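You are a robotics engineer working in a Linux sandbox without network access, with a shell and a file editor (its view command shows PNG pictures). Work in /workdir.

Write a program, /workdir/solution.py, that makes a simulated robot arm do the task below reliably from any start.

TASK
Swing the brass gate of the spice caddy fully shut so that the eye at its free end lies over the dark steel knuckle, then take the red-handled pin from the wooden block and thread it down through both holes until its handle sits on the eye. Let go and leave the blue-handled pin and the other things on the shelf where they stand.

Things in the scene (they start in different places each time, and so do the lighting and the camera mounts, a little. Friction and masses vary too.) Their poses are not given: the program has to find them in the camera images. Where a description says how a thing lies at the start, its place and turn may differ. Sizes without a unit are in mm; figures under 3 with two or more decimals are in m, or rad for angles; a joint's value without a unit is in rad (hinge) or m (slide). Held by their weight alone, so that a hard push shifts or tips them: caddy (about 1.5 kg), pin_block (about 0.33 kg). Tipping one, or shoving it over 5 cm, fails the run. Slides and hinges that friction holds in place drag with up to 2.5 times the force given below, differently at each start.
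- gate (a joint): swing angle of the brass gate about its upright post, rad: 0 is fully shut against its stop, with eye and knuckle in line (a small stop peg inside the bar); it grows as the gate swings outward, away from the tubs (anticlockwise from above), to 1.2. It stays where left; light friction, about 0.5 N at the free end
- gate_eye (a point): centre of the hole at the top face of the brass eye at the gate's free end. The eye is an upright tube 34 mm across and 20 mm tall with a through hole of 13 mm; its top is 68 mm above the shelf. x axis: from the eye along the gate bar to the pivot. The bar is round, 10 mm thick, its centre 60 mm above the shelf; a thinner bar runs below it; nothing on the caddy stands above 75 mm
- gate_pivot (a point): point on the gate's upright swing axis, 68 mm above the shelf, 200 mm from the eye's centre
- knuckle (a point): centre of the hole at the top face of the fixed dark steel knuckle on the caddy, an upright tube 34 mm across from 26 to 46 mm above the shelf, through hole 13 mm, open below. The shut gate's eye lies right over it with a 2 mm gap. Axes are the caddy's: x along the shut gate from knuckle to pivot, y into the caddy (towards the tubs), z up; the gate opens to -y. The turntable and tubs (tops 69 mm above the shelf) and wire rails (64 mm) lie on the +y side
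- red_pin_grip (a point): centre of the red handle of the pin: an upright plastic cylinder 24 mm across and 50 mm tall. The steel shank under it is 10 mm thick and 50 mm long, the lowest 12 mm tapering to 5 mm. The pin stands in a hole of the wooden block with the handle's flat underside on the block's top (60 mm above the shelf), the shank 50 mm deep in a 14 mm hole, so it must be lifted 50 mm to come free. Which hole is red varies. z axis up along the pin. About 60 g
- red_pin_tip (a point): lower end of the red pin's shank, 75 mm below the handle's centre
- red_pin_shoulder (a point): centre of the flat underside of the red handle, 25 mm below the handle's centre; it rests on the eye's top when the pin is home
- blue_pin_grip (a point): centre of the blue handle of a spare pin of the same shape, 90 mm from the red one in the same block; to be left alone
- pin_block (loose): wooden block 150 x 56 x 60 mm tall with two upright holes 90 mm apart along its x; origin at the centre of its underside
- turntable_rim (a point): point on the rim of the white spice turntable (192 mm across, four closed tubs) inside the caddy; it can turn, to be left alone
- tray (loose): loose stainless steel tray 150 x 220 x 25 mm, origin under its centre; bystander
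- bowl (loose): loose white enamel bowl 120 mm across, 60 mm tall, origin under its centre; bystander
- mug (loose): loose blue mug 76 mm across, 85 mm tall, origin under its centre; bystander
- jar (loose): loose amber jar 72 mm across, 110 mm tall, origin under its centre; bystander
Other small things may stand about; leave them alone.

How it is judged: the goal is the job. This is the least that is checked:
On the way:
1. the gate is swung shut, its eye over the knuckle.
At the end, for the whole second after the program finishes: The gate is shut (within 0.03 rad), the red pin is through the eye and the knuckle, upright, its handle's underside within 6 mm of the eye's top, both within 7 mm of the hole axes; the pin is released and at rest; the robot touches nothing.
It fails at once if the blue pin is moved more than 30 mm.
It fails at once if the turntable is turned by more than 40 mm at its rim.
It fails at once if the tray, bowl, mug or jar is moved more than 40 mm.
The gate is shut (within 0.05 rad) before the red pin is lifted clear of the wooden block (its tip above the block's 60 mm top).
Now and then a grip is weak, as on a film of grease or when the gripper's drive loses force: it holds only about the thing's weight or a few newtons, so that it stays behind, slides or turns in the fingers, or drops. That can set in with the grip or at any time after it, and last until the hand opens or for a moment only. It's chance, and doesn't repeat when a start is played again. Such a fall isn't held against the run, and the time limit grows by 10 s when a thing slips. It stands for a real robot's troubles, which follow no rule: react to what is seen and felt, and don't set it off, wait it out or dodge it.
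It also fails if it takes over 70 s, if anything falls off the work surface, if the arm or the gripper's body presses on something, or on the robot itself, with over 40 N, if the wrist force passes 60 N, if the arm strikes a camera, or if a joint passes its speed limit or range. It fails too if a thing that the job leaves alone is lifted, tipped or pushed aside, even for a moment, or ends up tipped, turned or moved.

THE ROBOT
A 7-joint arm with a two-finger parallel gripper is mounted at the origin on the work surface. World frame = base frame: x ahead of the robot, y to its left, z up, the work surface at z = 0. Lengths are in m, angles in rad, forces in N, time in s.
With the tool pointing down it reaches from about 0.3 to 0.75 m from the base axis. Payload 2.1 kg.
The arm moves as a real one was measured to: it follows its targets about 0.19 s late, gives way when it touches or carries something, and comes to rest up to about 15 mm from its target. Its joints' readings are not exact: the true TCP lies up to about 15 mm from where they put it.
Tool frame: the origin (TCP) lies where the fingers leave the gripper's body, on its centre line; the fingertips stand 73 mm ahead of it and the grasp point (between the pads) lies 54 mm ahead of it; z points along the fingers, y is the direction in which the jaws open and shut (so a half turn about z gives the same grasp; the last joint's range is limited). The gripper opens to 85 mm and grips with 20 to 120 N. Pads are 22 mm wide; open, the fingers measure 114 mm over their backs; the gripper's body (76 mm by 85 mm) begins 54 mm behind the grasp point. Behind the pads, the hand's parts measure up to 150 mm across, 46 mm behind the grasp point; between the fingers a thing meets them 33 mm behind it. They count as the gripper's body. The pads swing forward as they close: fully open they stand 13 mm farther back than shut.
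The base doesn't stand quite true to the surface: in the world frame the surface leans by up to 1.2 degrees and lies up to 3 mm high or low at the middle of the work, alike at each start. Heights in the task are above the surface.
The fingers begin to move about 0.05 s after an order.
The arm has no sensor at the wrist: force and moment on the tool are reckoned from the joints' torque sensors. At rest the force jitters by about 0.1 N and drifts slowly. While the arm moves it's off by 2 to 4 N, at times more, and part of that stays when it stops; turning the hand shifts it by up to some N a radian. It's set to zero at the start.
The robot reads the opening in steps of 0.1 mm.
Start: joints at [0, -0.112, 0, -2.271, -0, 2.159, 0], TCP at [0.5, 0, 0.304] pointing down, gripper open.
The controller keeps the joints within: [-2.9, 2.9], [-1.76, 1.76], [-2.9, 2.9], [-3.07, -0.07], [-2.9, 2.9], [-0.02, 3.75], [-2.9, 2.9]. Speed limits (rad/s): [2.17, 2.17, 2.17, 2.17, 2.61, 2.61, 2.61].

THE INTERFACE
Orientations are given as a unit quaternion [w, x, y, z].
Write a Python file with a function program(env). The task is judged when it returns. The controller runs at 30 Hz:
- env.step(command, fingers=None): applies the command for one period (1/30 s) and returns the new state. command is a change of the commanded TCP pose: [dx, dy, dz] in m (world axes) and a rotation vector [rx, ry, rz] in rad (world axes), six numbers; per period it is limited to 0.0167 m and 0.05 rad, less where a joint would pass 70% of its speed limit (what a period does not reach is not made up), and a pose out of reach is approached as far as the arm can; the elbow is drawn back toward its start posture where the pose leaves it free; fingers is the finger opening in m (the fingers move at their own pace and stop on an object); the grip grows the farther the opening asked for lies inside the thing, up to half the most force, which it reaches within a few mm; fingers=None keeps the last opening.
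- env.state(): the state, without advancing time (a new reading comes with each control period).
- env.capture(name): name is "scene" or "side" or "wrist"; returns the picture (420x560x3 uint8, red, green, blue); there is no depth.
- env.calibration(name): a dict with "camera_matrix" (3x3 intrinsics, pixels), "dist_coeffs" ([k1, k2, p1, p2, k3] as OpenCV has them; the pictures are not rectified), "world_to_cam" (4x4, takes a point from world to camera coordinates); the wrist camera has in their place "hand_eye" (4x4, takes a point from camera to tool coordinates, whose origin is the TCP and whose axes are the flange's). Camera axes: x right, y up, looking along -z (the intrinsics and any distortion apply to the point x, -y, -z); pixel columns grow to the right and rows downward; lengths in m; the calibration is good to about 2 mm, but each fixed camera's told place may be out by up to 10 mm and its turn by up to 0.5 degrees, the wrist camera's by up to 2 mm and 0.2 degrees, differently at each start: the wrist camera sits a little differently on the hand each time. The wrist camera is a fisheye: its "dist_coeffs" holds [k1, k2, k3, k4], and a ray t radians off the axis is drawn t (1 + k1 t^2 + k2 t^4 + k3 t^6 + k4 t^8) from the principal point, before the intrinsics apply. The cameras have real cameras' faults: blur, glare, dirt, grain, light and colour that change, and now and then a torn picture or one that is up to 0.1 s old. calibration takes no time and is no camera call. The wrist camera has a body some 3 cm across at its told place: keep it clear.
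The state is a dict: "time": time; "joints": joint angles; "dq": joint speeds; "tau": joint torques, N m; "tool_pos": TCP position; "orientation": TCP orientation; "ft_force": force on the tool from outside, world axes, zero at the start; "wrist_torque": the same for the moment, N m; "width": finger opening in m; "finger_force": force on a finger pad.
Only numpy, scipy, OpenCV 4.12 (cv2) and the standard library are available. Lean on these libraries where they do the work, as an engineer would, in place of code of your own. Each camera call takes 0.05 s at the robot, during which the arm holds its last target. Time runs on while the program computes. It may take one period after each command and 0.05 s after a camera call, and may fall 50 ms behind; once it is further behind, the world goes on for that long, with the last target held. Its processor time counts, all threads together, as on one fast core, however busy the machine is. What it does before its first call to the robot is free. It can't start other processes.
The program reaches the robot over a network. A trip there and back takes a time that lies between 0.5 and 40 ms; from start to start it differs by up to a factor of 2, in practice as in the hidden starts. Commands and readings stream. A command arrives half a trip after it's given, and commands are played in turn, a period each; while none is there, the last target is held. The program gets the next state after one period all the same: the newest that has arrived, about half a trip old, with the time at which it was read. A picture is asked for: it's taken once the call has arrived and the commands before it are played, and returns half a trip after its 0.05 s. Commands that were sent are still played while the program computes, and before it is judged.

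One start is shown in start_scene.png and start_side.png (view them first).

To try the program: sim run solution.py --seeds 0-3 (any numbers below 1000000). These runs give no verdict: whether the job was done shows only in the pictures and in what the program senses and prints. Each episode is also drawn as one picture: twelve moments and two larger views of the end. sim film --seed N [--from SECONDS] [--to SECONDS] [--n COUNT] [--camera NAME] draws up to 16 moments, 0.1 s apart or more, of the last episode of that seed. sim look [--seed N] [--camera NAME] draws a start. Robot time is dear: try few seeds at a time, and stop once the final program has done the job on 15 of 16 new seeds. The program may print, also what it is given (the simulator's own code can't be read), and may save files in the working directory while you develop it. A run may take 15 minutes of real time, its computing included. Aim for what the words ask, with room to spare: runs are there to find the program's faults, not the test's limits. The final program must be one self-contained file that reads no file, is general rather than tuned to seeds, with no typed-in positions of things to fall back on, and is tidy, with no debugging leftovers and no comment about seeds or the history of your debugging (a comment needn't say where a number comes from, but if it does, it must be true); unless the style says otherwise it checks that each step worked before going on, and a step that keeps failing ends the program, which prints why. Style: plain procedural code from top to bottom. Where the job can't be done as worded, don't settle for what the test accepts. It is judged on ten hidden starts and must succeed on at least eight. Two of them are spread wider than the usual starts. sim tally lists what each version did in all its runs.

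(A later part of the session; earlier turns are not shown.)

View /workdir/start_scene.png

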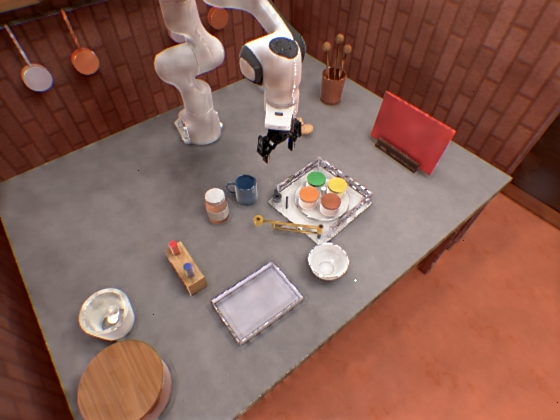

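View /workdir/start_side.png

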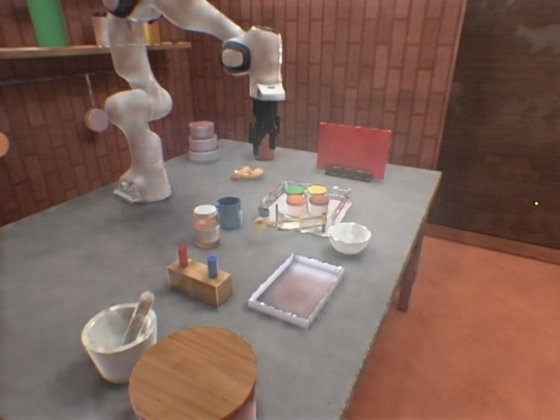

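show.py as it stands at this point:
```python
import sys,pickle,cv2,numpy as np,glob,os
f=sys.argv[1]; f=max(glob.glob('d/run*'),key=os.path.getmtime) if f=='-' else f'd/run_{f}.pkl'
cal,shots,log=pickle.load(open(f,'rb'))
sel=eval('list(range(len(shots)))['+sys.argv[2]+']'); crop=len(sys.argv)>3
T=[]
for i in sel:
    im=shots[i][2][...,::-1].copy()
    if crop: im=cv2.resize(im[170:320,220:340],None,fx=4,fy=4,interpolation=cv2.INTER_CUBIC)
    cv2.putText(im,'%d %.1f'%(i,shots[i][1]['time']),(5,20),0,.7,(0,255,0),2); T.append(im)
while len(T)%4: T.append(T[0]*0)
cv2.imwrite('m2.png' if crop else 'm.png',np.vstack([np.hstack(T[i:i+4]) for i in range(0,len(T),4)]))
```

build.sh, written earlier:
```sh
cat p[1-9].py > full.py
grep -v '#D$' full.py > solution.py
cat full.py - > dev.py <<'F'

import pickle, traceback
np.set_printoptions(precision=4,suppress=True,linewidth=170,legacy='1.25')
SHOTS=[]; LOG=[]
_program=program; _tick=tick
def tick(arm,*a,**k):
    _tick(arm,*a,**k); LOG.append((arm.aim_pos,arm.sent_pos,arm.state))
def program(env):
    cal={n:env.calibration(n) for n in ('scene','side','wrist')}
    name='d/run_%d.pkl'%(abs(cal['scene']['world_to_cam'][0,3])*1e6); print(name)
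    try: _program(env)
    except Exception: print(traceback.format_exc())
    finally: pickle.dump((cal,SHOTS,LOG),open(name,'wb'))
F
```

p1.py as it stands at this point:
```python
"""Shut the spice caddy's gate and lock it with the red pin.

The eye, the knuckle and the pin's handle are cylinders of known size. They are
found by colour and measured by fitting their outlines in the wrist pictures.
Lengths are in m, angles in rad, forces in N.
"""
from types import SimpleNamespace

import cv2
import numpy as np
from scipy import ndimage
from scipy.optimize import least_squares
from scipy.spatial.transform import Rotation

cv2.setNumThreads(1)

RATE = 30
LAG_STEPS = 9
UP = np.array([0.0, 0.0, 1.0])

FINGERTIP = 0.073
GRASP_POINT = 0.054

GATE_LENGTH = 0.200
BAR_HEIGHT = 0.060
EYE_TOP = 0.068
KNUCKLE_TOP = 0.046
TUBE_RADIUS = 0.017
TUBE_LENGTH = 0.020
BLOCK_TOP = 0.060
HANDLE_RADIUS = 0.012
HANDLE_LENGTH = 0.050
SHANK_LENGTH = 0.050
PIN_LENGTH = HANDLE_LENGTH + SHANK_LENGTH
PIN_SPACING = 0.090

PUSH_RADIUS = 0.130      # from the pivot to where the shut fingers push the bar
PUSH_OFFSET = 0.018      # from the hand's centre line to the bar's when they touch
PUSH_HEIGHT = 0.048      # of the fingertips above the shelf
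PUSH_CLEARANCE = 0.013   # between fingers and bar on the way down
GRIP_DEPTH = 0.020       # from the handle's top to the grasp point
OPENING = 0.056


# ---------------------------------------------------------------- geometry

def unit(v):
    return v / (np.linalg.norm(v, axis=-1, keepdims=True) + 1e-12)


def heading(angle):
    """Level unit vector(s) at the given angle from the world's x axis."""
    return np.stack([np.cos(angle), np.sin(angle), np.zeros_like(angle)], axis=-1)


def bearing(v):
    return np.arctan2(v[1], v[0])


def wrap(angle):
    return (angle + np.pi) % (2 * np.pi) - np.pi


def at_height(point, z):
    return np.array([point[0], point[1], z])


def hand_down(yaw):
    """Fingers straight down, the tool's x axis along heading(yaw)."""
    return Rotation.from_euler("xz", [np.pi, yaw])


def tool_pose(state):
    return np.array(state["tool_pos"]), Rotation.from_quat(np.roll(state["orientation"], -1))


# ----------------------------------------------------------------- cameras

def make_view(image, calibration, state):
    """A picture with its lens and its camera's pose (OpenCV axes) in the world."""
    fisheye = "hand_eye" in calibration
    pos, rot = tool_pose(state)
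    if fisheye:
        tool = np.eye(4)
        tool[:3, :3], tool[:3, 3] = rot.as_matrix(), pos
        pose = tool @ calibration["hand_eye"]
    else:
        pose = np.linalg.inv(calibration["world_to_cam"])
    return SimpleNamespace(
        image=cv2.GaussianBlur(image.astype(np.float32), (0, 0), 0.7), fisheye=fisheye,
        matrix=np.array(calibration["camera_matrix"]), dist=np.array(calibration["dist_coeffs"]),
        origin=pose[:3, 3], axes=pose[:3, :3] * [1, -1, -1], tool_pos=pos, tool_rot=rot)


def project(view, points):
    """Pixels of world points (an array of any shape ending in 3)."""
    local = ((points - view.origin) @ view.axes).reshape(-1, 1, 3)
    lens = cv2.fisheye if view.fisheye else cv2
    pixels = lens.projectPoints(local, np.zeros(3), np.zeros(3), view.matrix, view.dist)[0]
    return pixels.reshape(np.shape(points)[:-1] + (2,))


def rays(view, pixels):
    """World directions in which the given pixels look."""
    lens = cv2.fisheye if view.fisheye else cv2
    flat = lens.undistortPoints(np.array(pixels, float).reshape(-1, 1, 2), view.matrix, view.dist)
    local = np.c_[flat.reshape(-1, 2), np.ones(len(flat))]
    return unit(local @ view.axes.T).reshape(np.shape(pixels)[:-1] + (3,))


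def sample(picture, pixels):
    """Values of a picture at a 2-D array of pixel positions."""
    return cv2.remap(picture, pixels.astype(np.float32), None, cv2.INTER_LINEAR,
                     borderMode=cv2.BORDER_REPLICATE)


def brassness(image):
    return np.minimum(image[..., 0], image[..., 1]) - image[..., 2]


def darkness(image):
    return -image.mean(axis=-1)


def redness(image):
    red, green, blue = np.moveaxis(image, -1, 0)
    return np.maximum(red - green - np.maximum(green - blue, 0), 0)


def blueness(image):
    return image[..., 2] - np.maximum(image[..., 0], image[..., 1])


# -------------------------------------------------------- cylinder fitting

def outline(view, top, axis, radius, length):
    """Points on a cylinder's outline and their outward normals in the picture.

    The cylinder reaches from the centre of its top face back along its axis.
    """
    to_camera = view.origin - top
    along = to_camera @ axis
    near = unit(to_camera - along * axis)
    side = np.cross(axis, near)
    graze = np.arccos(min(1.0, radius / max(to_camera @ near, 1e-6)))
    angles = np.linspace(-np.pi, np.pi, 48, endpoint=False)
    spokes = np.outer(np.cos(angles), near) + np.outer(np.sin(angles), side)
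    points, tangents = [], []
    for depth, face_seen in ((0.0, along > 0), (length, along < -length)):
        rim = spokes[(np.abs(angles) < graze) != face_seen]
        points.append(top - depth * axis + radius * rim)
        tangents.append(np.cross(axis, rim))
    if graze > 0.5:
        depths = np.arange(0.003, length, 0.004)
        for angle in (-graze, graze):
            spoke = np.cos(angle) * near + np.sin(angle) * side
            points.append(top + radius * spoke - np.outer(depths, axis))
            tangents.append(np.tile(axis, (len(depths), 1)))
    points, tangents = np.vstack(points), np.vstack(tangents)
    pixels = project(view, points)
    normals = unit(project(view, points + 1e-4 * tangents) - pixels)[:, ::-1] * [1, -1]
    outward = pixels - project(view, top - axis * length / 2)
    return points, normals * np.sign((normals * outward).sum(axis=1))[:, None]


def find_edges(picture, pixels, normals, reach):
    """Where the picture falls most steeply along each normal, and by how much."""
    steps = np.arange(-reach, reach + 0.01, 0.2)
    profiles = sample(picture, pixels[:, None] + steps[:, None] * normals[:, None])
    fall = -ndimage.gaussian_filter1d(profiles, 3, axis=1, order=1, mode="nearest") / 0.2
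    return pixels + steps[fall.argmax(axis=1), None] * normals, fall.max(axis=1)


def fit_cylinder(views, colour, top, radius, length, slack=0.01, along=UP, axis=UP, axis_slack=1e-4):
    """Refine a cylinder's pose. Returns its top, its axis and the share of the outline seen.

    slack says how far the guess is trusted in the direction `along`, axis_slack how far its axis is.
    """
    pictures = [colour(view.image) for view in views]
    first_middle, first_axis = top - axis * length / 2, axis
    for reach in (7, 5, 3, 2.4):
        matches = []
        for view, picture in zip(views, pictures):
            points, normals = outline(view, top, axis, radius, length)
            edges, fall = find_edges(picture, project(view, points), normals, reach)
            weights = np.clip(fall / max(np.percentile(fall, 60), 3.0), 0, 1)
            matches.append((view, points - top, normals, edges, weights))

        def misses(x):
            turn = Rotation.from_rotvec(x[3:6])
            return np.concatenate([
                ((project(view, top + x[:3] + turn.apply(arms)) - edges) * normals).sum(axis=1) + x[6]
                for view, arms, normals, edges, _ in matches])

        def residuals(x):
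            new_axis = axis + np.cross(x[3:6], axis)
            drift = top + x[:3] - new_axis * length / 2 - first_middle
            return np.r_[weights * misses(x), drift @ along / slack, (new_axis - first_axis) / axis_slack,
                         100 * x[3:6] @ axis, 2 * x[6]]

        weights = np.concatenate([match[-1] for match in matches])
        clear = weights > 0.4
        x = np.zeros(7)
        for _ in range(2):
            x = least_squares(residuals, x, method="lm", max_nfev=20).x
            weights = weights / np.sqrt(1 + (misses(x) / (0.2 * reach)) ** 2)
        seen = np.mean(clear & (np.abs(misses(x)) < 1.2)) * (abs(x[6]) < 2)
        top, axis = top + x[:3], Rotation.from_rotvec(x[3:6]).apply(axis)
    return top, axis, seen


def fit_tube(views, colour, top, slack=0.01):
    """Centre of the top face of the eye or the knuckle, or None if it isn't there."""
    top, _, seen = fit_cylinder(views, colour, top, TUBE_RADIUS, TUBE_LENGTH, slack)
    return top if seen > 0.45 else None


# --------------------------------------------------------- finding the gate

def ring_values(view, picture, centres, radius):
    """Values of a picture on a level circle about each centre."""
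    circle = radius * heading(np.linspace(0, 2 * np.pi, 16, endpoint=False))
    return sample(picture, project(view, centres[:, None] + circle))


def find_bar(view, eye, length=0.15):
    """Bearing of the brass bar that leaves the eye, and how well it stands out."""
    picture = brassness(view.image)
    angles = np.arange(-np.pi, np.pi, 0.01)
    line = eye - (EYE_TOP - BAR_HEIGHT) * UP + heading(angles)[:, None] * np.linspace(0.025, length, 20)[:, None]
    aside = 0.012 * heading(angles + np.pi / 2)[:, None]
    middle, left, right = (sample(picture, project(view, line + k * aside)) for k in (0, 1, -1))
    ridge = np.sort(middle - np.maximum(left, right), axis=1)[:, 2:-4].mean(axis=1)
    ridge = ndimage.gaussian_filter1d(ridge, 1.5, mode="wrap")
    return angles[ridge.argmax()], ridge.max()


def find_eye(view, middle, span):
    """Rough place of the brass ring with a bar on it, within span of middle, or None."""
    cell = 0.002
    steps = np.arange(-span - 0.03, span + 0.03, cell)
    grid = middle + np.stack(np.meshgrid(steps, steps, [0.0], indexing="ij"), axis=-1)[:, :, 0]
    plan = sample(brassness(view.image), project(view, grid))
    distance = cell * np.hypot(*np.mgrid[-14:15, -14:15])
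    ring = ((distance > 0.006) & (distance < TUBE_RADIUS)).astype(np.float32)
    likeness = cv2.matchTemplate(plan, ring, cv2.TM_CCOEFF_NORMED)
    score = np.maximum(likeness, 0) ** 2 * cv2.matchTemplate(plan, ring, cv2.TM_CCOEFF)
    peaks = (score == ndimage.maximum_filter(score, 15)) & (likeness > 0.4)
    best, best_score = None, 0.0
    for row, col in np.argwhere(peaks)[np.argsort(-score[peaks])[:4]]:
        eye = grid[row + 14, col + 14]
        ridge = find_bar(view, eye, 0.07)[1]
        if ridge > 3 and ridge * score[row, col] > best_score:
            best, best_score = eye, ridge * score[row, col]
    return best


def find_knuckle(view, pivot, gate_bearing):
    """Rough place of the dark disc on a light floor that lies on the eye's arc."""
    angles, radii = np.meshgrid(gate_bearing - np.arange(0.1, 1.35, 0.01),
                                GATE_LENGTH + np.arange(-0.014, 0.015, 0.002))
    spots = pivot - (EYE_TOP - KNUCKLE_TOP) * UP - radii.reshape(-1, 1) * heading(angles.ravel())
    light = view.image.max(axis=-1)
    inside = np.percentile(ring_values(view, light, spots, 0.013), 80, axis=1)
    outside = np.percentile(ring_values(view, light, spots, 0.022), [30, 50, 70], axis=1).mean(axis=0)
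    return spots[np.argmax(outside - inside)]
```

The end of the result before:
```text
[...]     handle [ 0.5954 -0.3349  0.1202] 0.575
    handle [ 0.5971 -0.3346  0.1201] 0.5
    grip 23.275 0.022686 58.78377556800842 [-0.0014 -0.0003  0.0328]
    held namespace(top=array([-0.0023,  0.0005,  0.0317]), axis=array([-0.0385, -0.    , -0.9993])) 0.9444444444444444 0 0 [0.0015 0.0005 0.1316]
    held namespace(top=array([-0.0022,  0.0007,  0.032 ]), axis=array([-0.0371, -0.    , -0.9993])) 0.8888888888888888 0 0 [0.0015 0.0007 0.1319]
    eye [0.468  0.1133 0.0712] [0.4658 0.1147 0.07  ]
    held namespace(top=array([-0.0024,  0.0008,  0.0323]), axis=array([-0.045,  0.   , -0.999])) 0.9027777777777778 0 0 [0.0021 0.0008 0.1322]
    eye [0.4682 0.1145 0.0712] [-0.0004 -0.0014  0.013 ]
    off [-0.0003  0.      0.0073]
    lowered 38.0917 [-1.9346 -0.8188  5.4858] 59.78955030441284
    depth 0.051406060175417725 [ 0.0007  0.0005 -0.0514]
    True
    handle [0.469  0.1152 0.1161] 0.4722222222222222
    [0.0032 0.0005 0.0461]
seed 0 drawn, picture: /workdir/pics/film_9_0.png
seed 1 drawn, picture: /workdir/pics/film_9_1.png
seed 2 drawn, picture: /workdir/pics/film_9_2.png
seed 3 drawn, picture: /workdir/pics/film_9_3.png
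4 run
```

```bash
cd /workdir; python show.py 366354 3:11; python show.py 371990 -8: c
```

View /workdir/m.png

View /workdir/m2.png

View /workdir/pics/film_9_0.png

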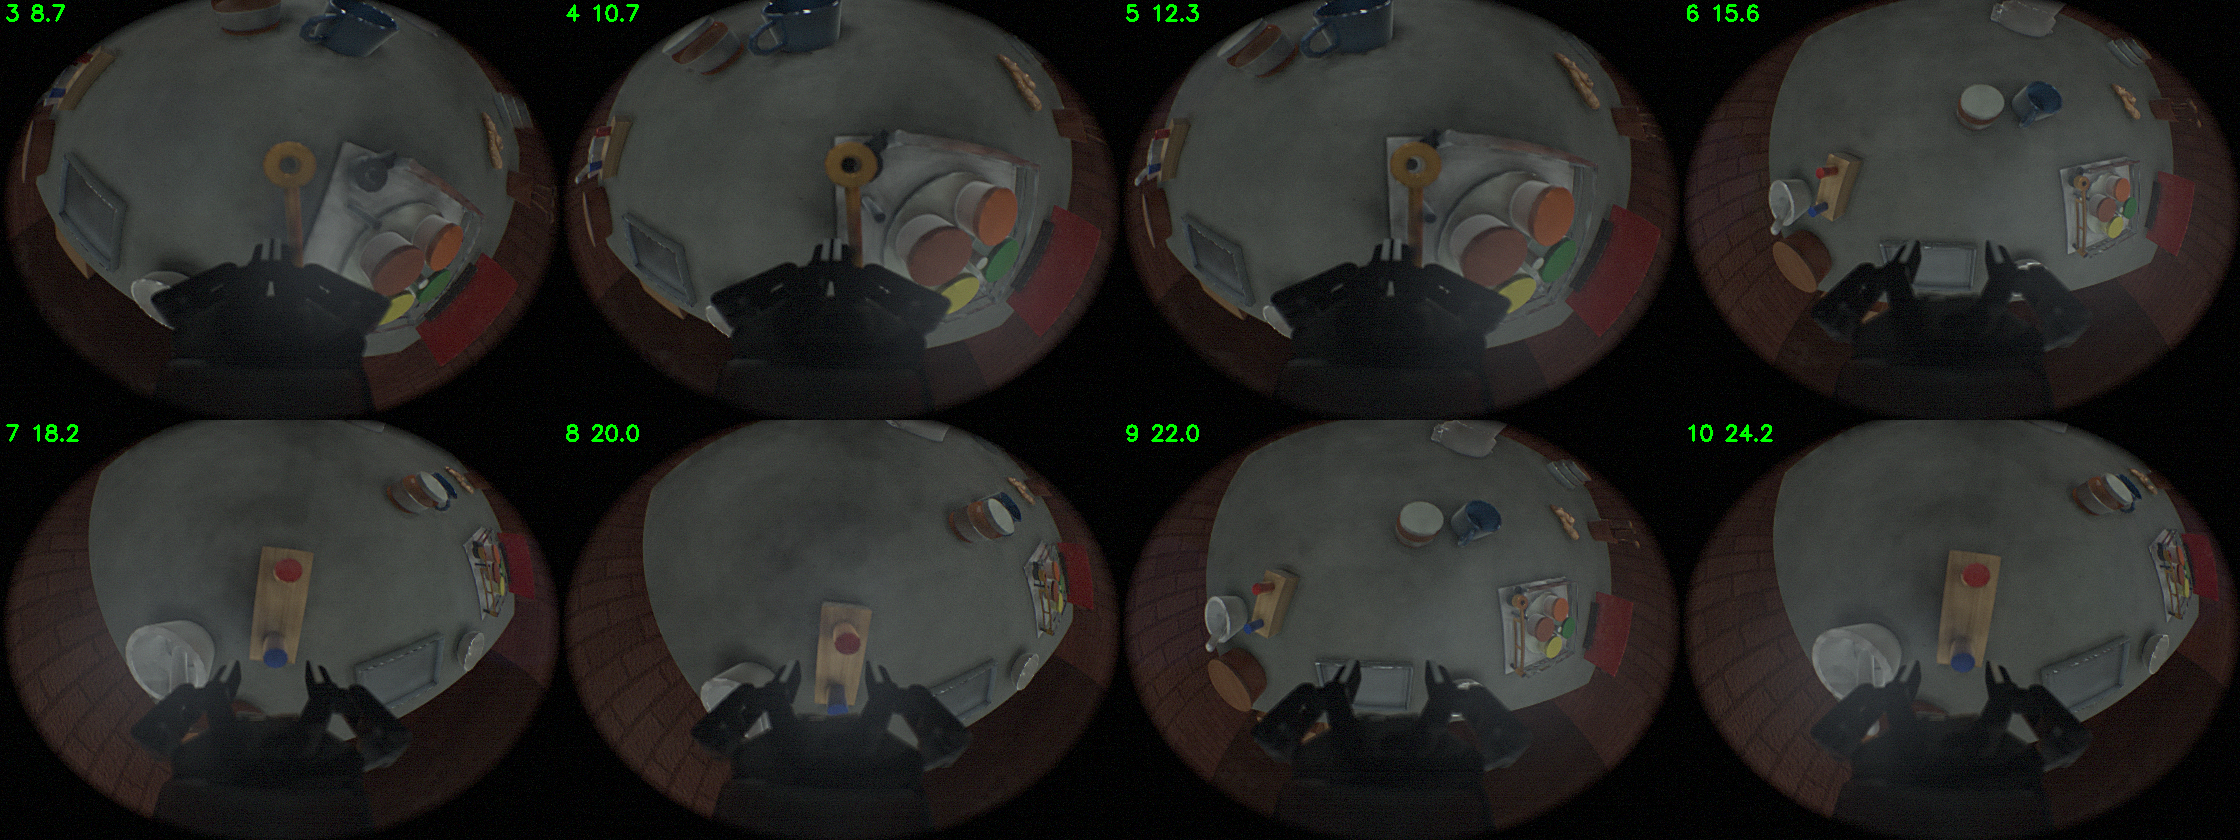

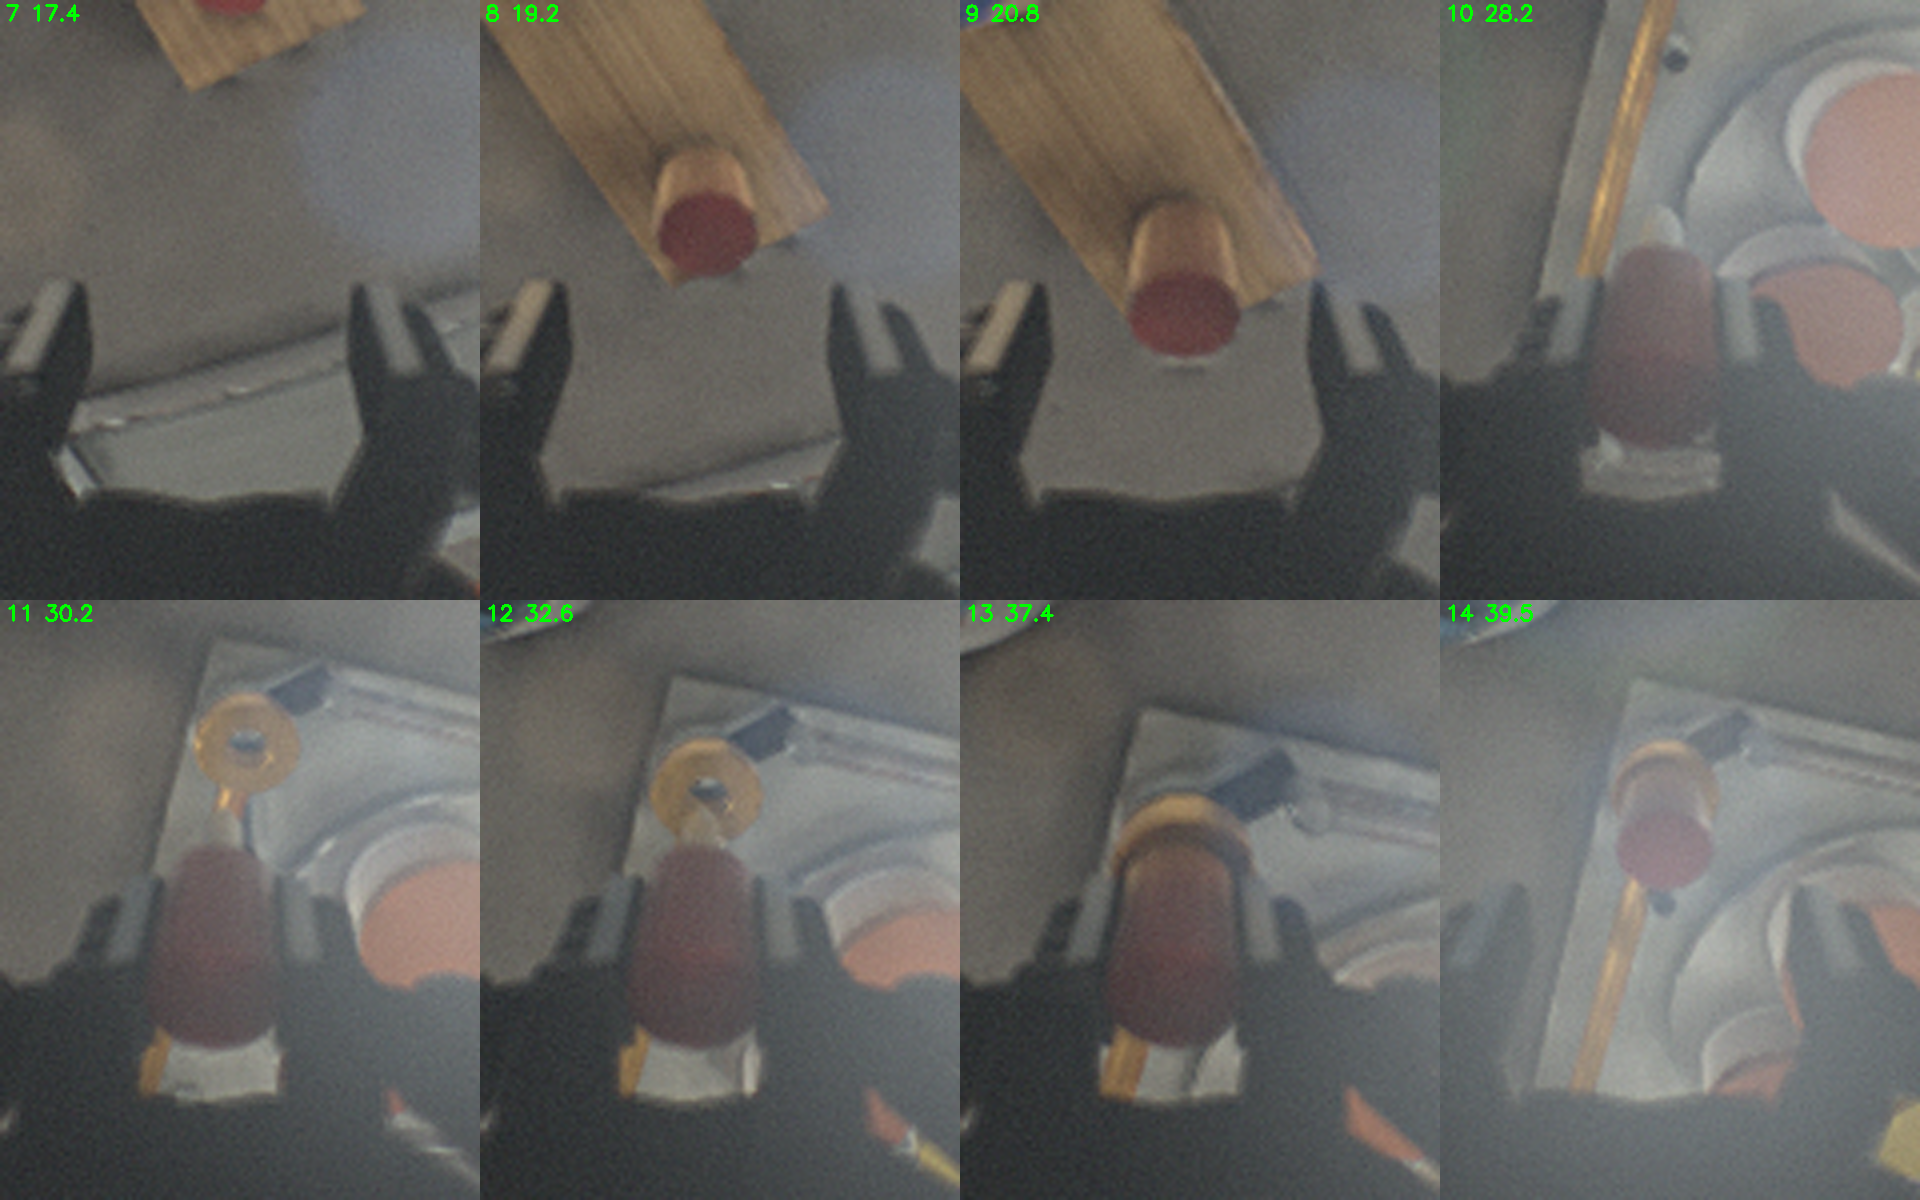

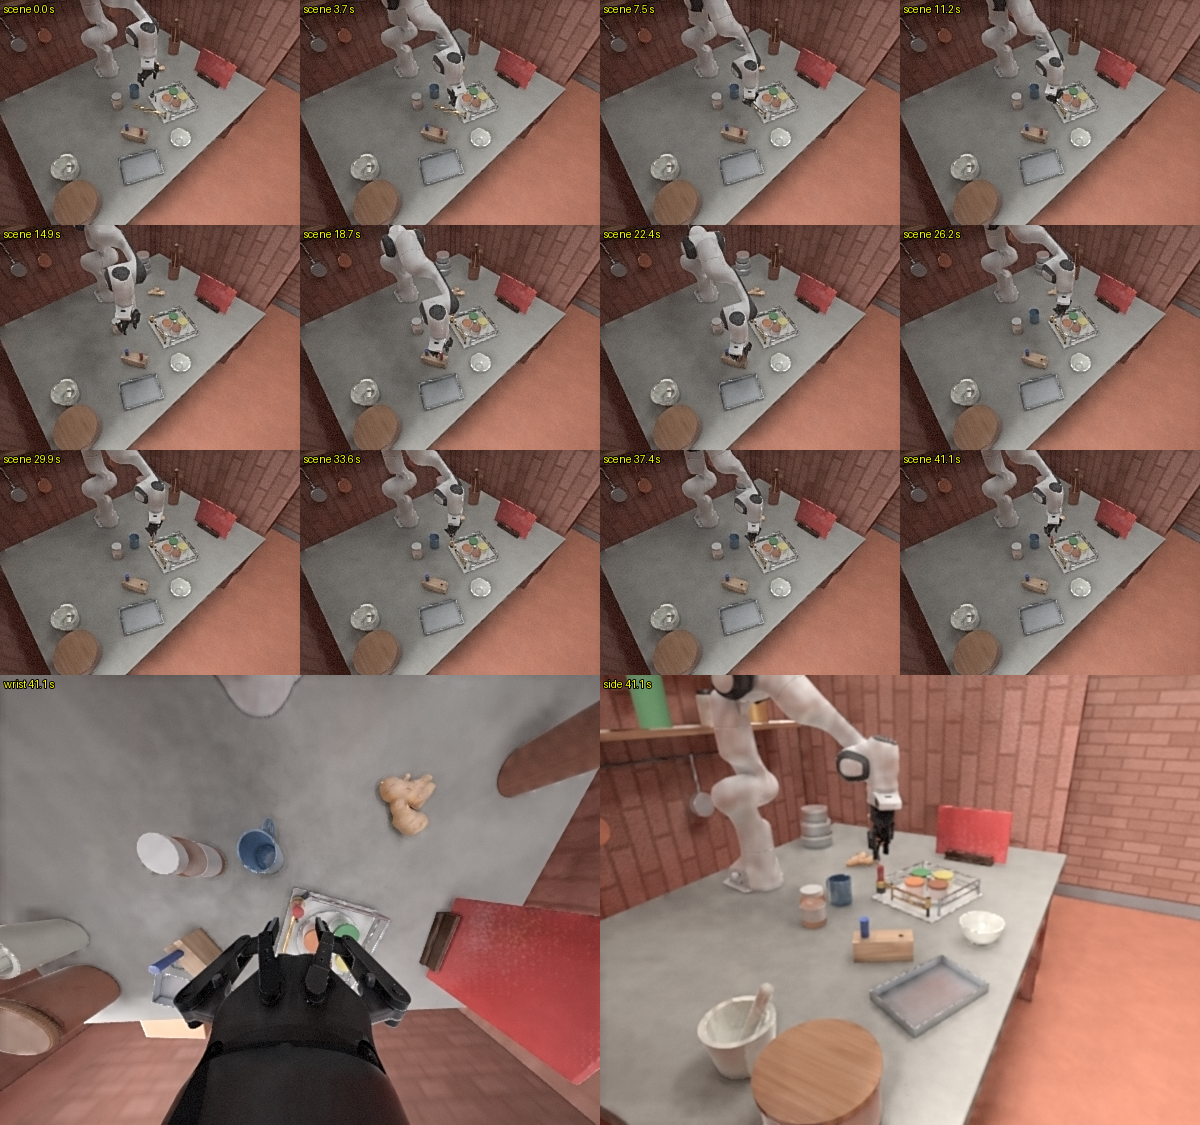

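```bash
cd /workdir; python - <<'E'
s=open('p1.py').read()
s=s.replace('''def fit_cylinder(''','''def best_shift(picture, pixels, normals, search):
    """The shift, of up to `search` pixels, that lays an outline best on the picture's edges."""
    shifts = np.mgrid[-search:search + 1, -search:search + 1].reshape(2, -1).T
    inside, outside = (sample(picture, shifts[:, None] + pixels + k * normals) for k in (-2.0, 1.5))
    fall = inside - outside
    return shifts[np.argmax((np.sign(fall) * np.sqrt(np.abs(fall))).mean(axis=1))]


def fit_cylinder(''')
s=s.replace('''slack=0.01, along=UP, axis=UP, axis_slack=1e-4):''','''slack=0.01, axis=UP, axis_slack=1e-4, search=14):''')
s=s.replace("slack says how far the guess is trusted in the direction `along`, axis_slack how far its axis is.","slack says how far the guessed height may be out, axis_slack the same for the axis.")
s=s.replace("first_middle, first_axis = top - axis * length / 2, axis","first_height, first_axis = top[2], axis")
s=s.replace('''            new_axis = axis + np.cross(x[3:6], axis)
            drift = top + x[:3] - new_axis * length / 2 - first_middle
            return np.r_[weights * misses(x), drift @ along / slack, (new_axis - first_axis) / axis_slack,
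                         100 * x[3:6] @ axis, 2 * x[6]]''','''            tilt = axis + np.cross(x[3:6], axis) - first_axis
            return np.r_[weights * misses(x), (top[2] + x[2] - first_height) / slack, tilt / axis_slack,
                         100 * x[3:6] @ axis, 3 * (x[6] + EDGE_SHRINK)]''')
s=s.replace("for reach in (7, 5, 3, 2.4):","for stage, reach in enumerate((4, 3, 2.4)):")
s=s.replace('''            edges, fall = find_edges(picture, project(view, points), normals, reach)
''','''            pixels = project(view, points)
            if stage == 0:
                pixels = pixels + best_shift(picture, pixels, normals, search)
            edges, fall = find_edges(picture, pixels, normals, reach)
''')
s=s.replace("UP = np","EDGE_SHRINK = 0.5        # pixels by which blur draws a round thing's outline inward\nUP = np",1)
s=s.replace("60), 3.0)","60), 2.5)")
open('p1.py','w').write(s)
E
sh build.sh; cat > t3.py <<'E'
from dev import *
def load(n):
    cal,shots,log=pickle.load(open(f'd/run_{n}.pkl','rb')); return [make_view(s[2],cal[s[0]],s[1]) for s in shots]
V=load(366354); print(fit_cylinder(V[7:9],redness,np.array([ 0.5018,-0.4561,0.1149]),.012,0,search=20)[::2])
for n,p,e in ((336440,[0.6669,-0.2049,0.1143],[0.4593,0.0675,0.0723]),(371990,[0.5559,-0.2914,0.1131],[0.474,0.0233,0.0711]),(343074,[0.6037,-0.3436,0.112],[0.4658,0.1147,0.07])):
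    V=load(n); e=np.array(e); t,_,s=fit_cylinder(V[7:9],redness,np.array(p),.012,0,search=20); print(n,t,s)
    for v in V[7:10]: print('  single',fit_cylinder([v],redness,t,.012,0)[::2])
    for v in V[10:14]:
      for z in (.034,.05):
        t,a,s=fit_cylinder([v],redness,v.tool_pos+v.tool_rot.apply([0,0,z]),.012,.05,.02,v.tool_rot.apply(-UP),.2); R=v.tool_rot.inv()
        print('  held',R.apply(t-v.tool_pos),R.apply(a),R.apply(t-.1*a-v.tool_pos),round(s,2), t-.05*a)
    print('  eye',fit_tube(V[10:12],brassness,e),[fit_tube([v],brassness,e) for v in V[10:13]], fit_cylinder(V[14:],redness,e+.05*UP,.012,0)[::2])
E
python t3.py
```

```text
(array([ 0.4944, -0.4422,  0.1237]), 0.9895833333333334)
336440 [ 0.6593 -0.2028  0.1218] 1.0
  single (array([ 0.6592, -0.203 ,  0.1193]), 1.0)
  single (array([ 0.6595, -0.2026,  0.1216]), 1.0)
  single (array([ 0.6597, -0.202 ,  0.1215]), 0.875)
  held [0.0014 0.0001 0.0366] [-0.0075  0.0063 -1.    ] [ 0.0021 -0.0005  0.1366] 0.9 [0.5467 0.063  0.1479]
  held [0.0019 0.0002 0.0372] [-0.0019  0.008  -1.    ] [ 0.0021 -0.0006  0.1372] 0.92 [0.547  0.063  0.1473]
  held [-0.002  -0.0004  0.034 ] [-0.0561 -0.0148 -0.9983] [0.0036 0.0011 0.1338] 0.96 [0.4752 0.0621 0.149 ]
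  held [-0.0021 -0.0004  0.034 ] [-0.06   -0.0173 -0.998 ] [0.0039 0.0013 0.1338] 0.97 [0.4754 0.0621 0.149 ]
  held [-0.0015  0.0001  0.0344] [-0.0502 -0.0059 -0.9987] [0.0035 0.0007 0.1343] 0.99 [0.4613 0.0664 0.1326]
  held [-0.0012  0.0001  0.0348] [-0.0485 -0.007  -0.9988] [0.0037 0.0008 0.1347] 0.99 [0.4615 0.0664 0.1321]
  held [0.0003 0.0001 0.0369] [-0.0812  0.0044 -0.9967] [ 0.0084 -0.0004  0.1366] 0.86 [0.4657 0.0688 0.0705]
  held [0.0006 0.     0.0373] [-0.0848  0.0014 -0.9964] [ 0.0091 -0.0001  0.137 ] 0.88 [0.4661 0.0687 0.07  ]
  eye [0.4618 0.0669 0.0737] [array([0.4619, 0.066 , 0.0725]), array([0.4629, 0.0675, 0.0693]), array([0.4624, 0.0678, 0.07  ])] (array([0.4596, 0.0692, 0.1247]), 1.0)
371990 [ 0.5506 -0.2867  0.1212] 1.0
  single (array([ 0.5506, -0.2868,  0.12  ]), 1.0)
  single (array([ 0.5515, -0.2867,  0.1193]), 1.0)
  single (array([ 0.5502, -0.2856,  0.1218]), 0.9583333333333334)
  held [0.0055 0.0005 0.0396] [ 0.0498  0.006  -0.9987] [ 0.0006 -0.0001  0.1395] 0.82 [0.5655 0.0187 0.1421]
  held [0.0066 0.0005 0.0405] [ 0.0646  0.0055 -0.9979] [ 0.0002 -0.0001  0.1403] 0.82 [0.5658 0.0187 0.1412]
  held [0.007  0.0013 0.0411] [ 0.0674  0.0133 -0.9976] [ 0.0003 -0.      0.1409] 0.9 [0.4937 0.0182 0.1401]
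  held [0.0078 0.0014 0.042 ] [ 0.0756  0.0145 -0.997 ] [ 0.0003 -0.      0.1417] 0.9 [0.4941 0.0182 0.1393]
  held [0.0042 0.0007 0.0388] [ 0.0284  0.0067 -0.9996] [0.0014 0.0001 0.1388] 0.9 [0.4821 0.0233 0.1262]
  held [0.0047 0.0008 0.0394] [ 0.0348  0.0067 -0.9994] [0.0013 0.0001 0.1394] 0.9 [0.4823 0.0232 0.1256]
  held [0.004  0.0011 0.0394] [ 0.0068  0.0308 -0.9995] [ 0.0034 -0.0019  0.1394] 1.0 [0.4801 0.0249 0.0669]
  held [0.0045 0.0012 0.04  ] [ 0.0073  0.0298 -0.9995] [ 0.0037 -0.0018  0.1399] 1.0 [0.4804 0.0248 0.0663]
  eye [0.4762 0.0232 0.0733] [array([0.476 , 0.0219, 0.0732]), array([0.476 , 0.0238, 0.074 ]), array([0.4761, 0.024 , 0.0724])] (array([0.4744, 0.0244, 0.1224]), 0.9375)
343074 [ 0.5938 -0.3344  0.1238] 1.0
  single (array([ 0.5936, -0.3343,  0.1197]), 1.0)
  single (array([ 0.5957, -0.3349,  0.119 ]), 1.0)
  single (array([ 0.5956, -0.3341,  0.1222]), 0.9166666666666666)
  held [-0.0046  0.      0.0289] [-0.0499 -0.0112 -0.9987] [0.0004 0.0012 0.1288] 0.97 [0.5535 0.1096 0.1513]
  held [-0.0059  0.0002  0.0343] [-0.1269 -0.0109 -0.9919] [0.0067 0.0013 0.1335] 0.68 [0.5559 0.1094 0.1463]
  held [-0.0037  0.0004  0.0302] [-0.0421 -0.0075 -0.9991] [0.0006 0.0012 0.1301] 0.97 [0.4836 0.1108 0.1508]
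  held [-0.0067  0.0006  0.0354] [-0.1496 -0.0078 -0.9887] [0.0083 0.0014 0.1342] 0.75 [0.4857 0.1106 0.1461]
  held [-0.0038  0.001   0.0302] [-0.0421  0.0112 -0.9991] [ 0.0004 -0.0001  0.1301] 0.93 [0.4659 0.1134 0.1364]
  held [-0.0051  0.0003  0.0369] [-0.1319 -0.0164 -0.9911] [0.0081 0.0019 0.136 ] 0.71 [0.4689 0.1128 0.13  ]
  held [-0.0003  0.0005  0.0332] [ 0.0141 -0.0189 -0.9997] [-0.0017  0.0024  0.1332] 0.92 [0.4681 0.1143 0.069 ]
  held [-0.0004  0.0007  0.0335] [-0.0133  0.0022 -0.9999] [0.0009 0.0005 0.1335] 0.85 [0.4693 0.115  0.0687]
  eye [0.4679 0.1134 0.0725] [array([0.4677, 0.1125, 0.0687]), array([0.4693, 0.1139, 0.0673]), array([0.4693, 0.1145, 0.068 ])] (array([0.4654, 0.1154, 0.1236]), 1.0)
```

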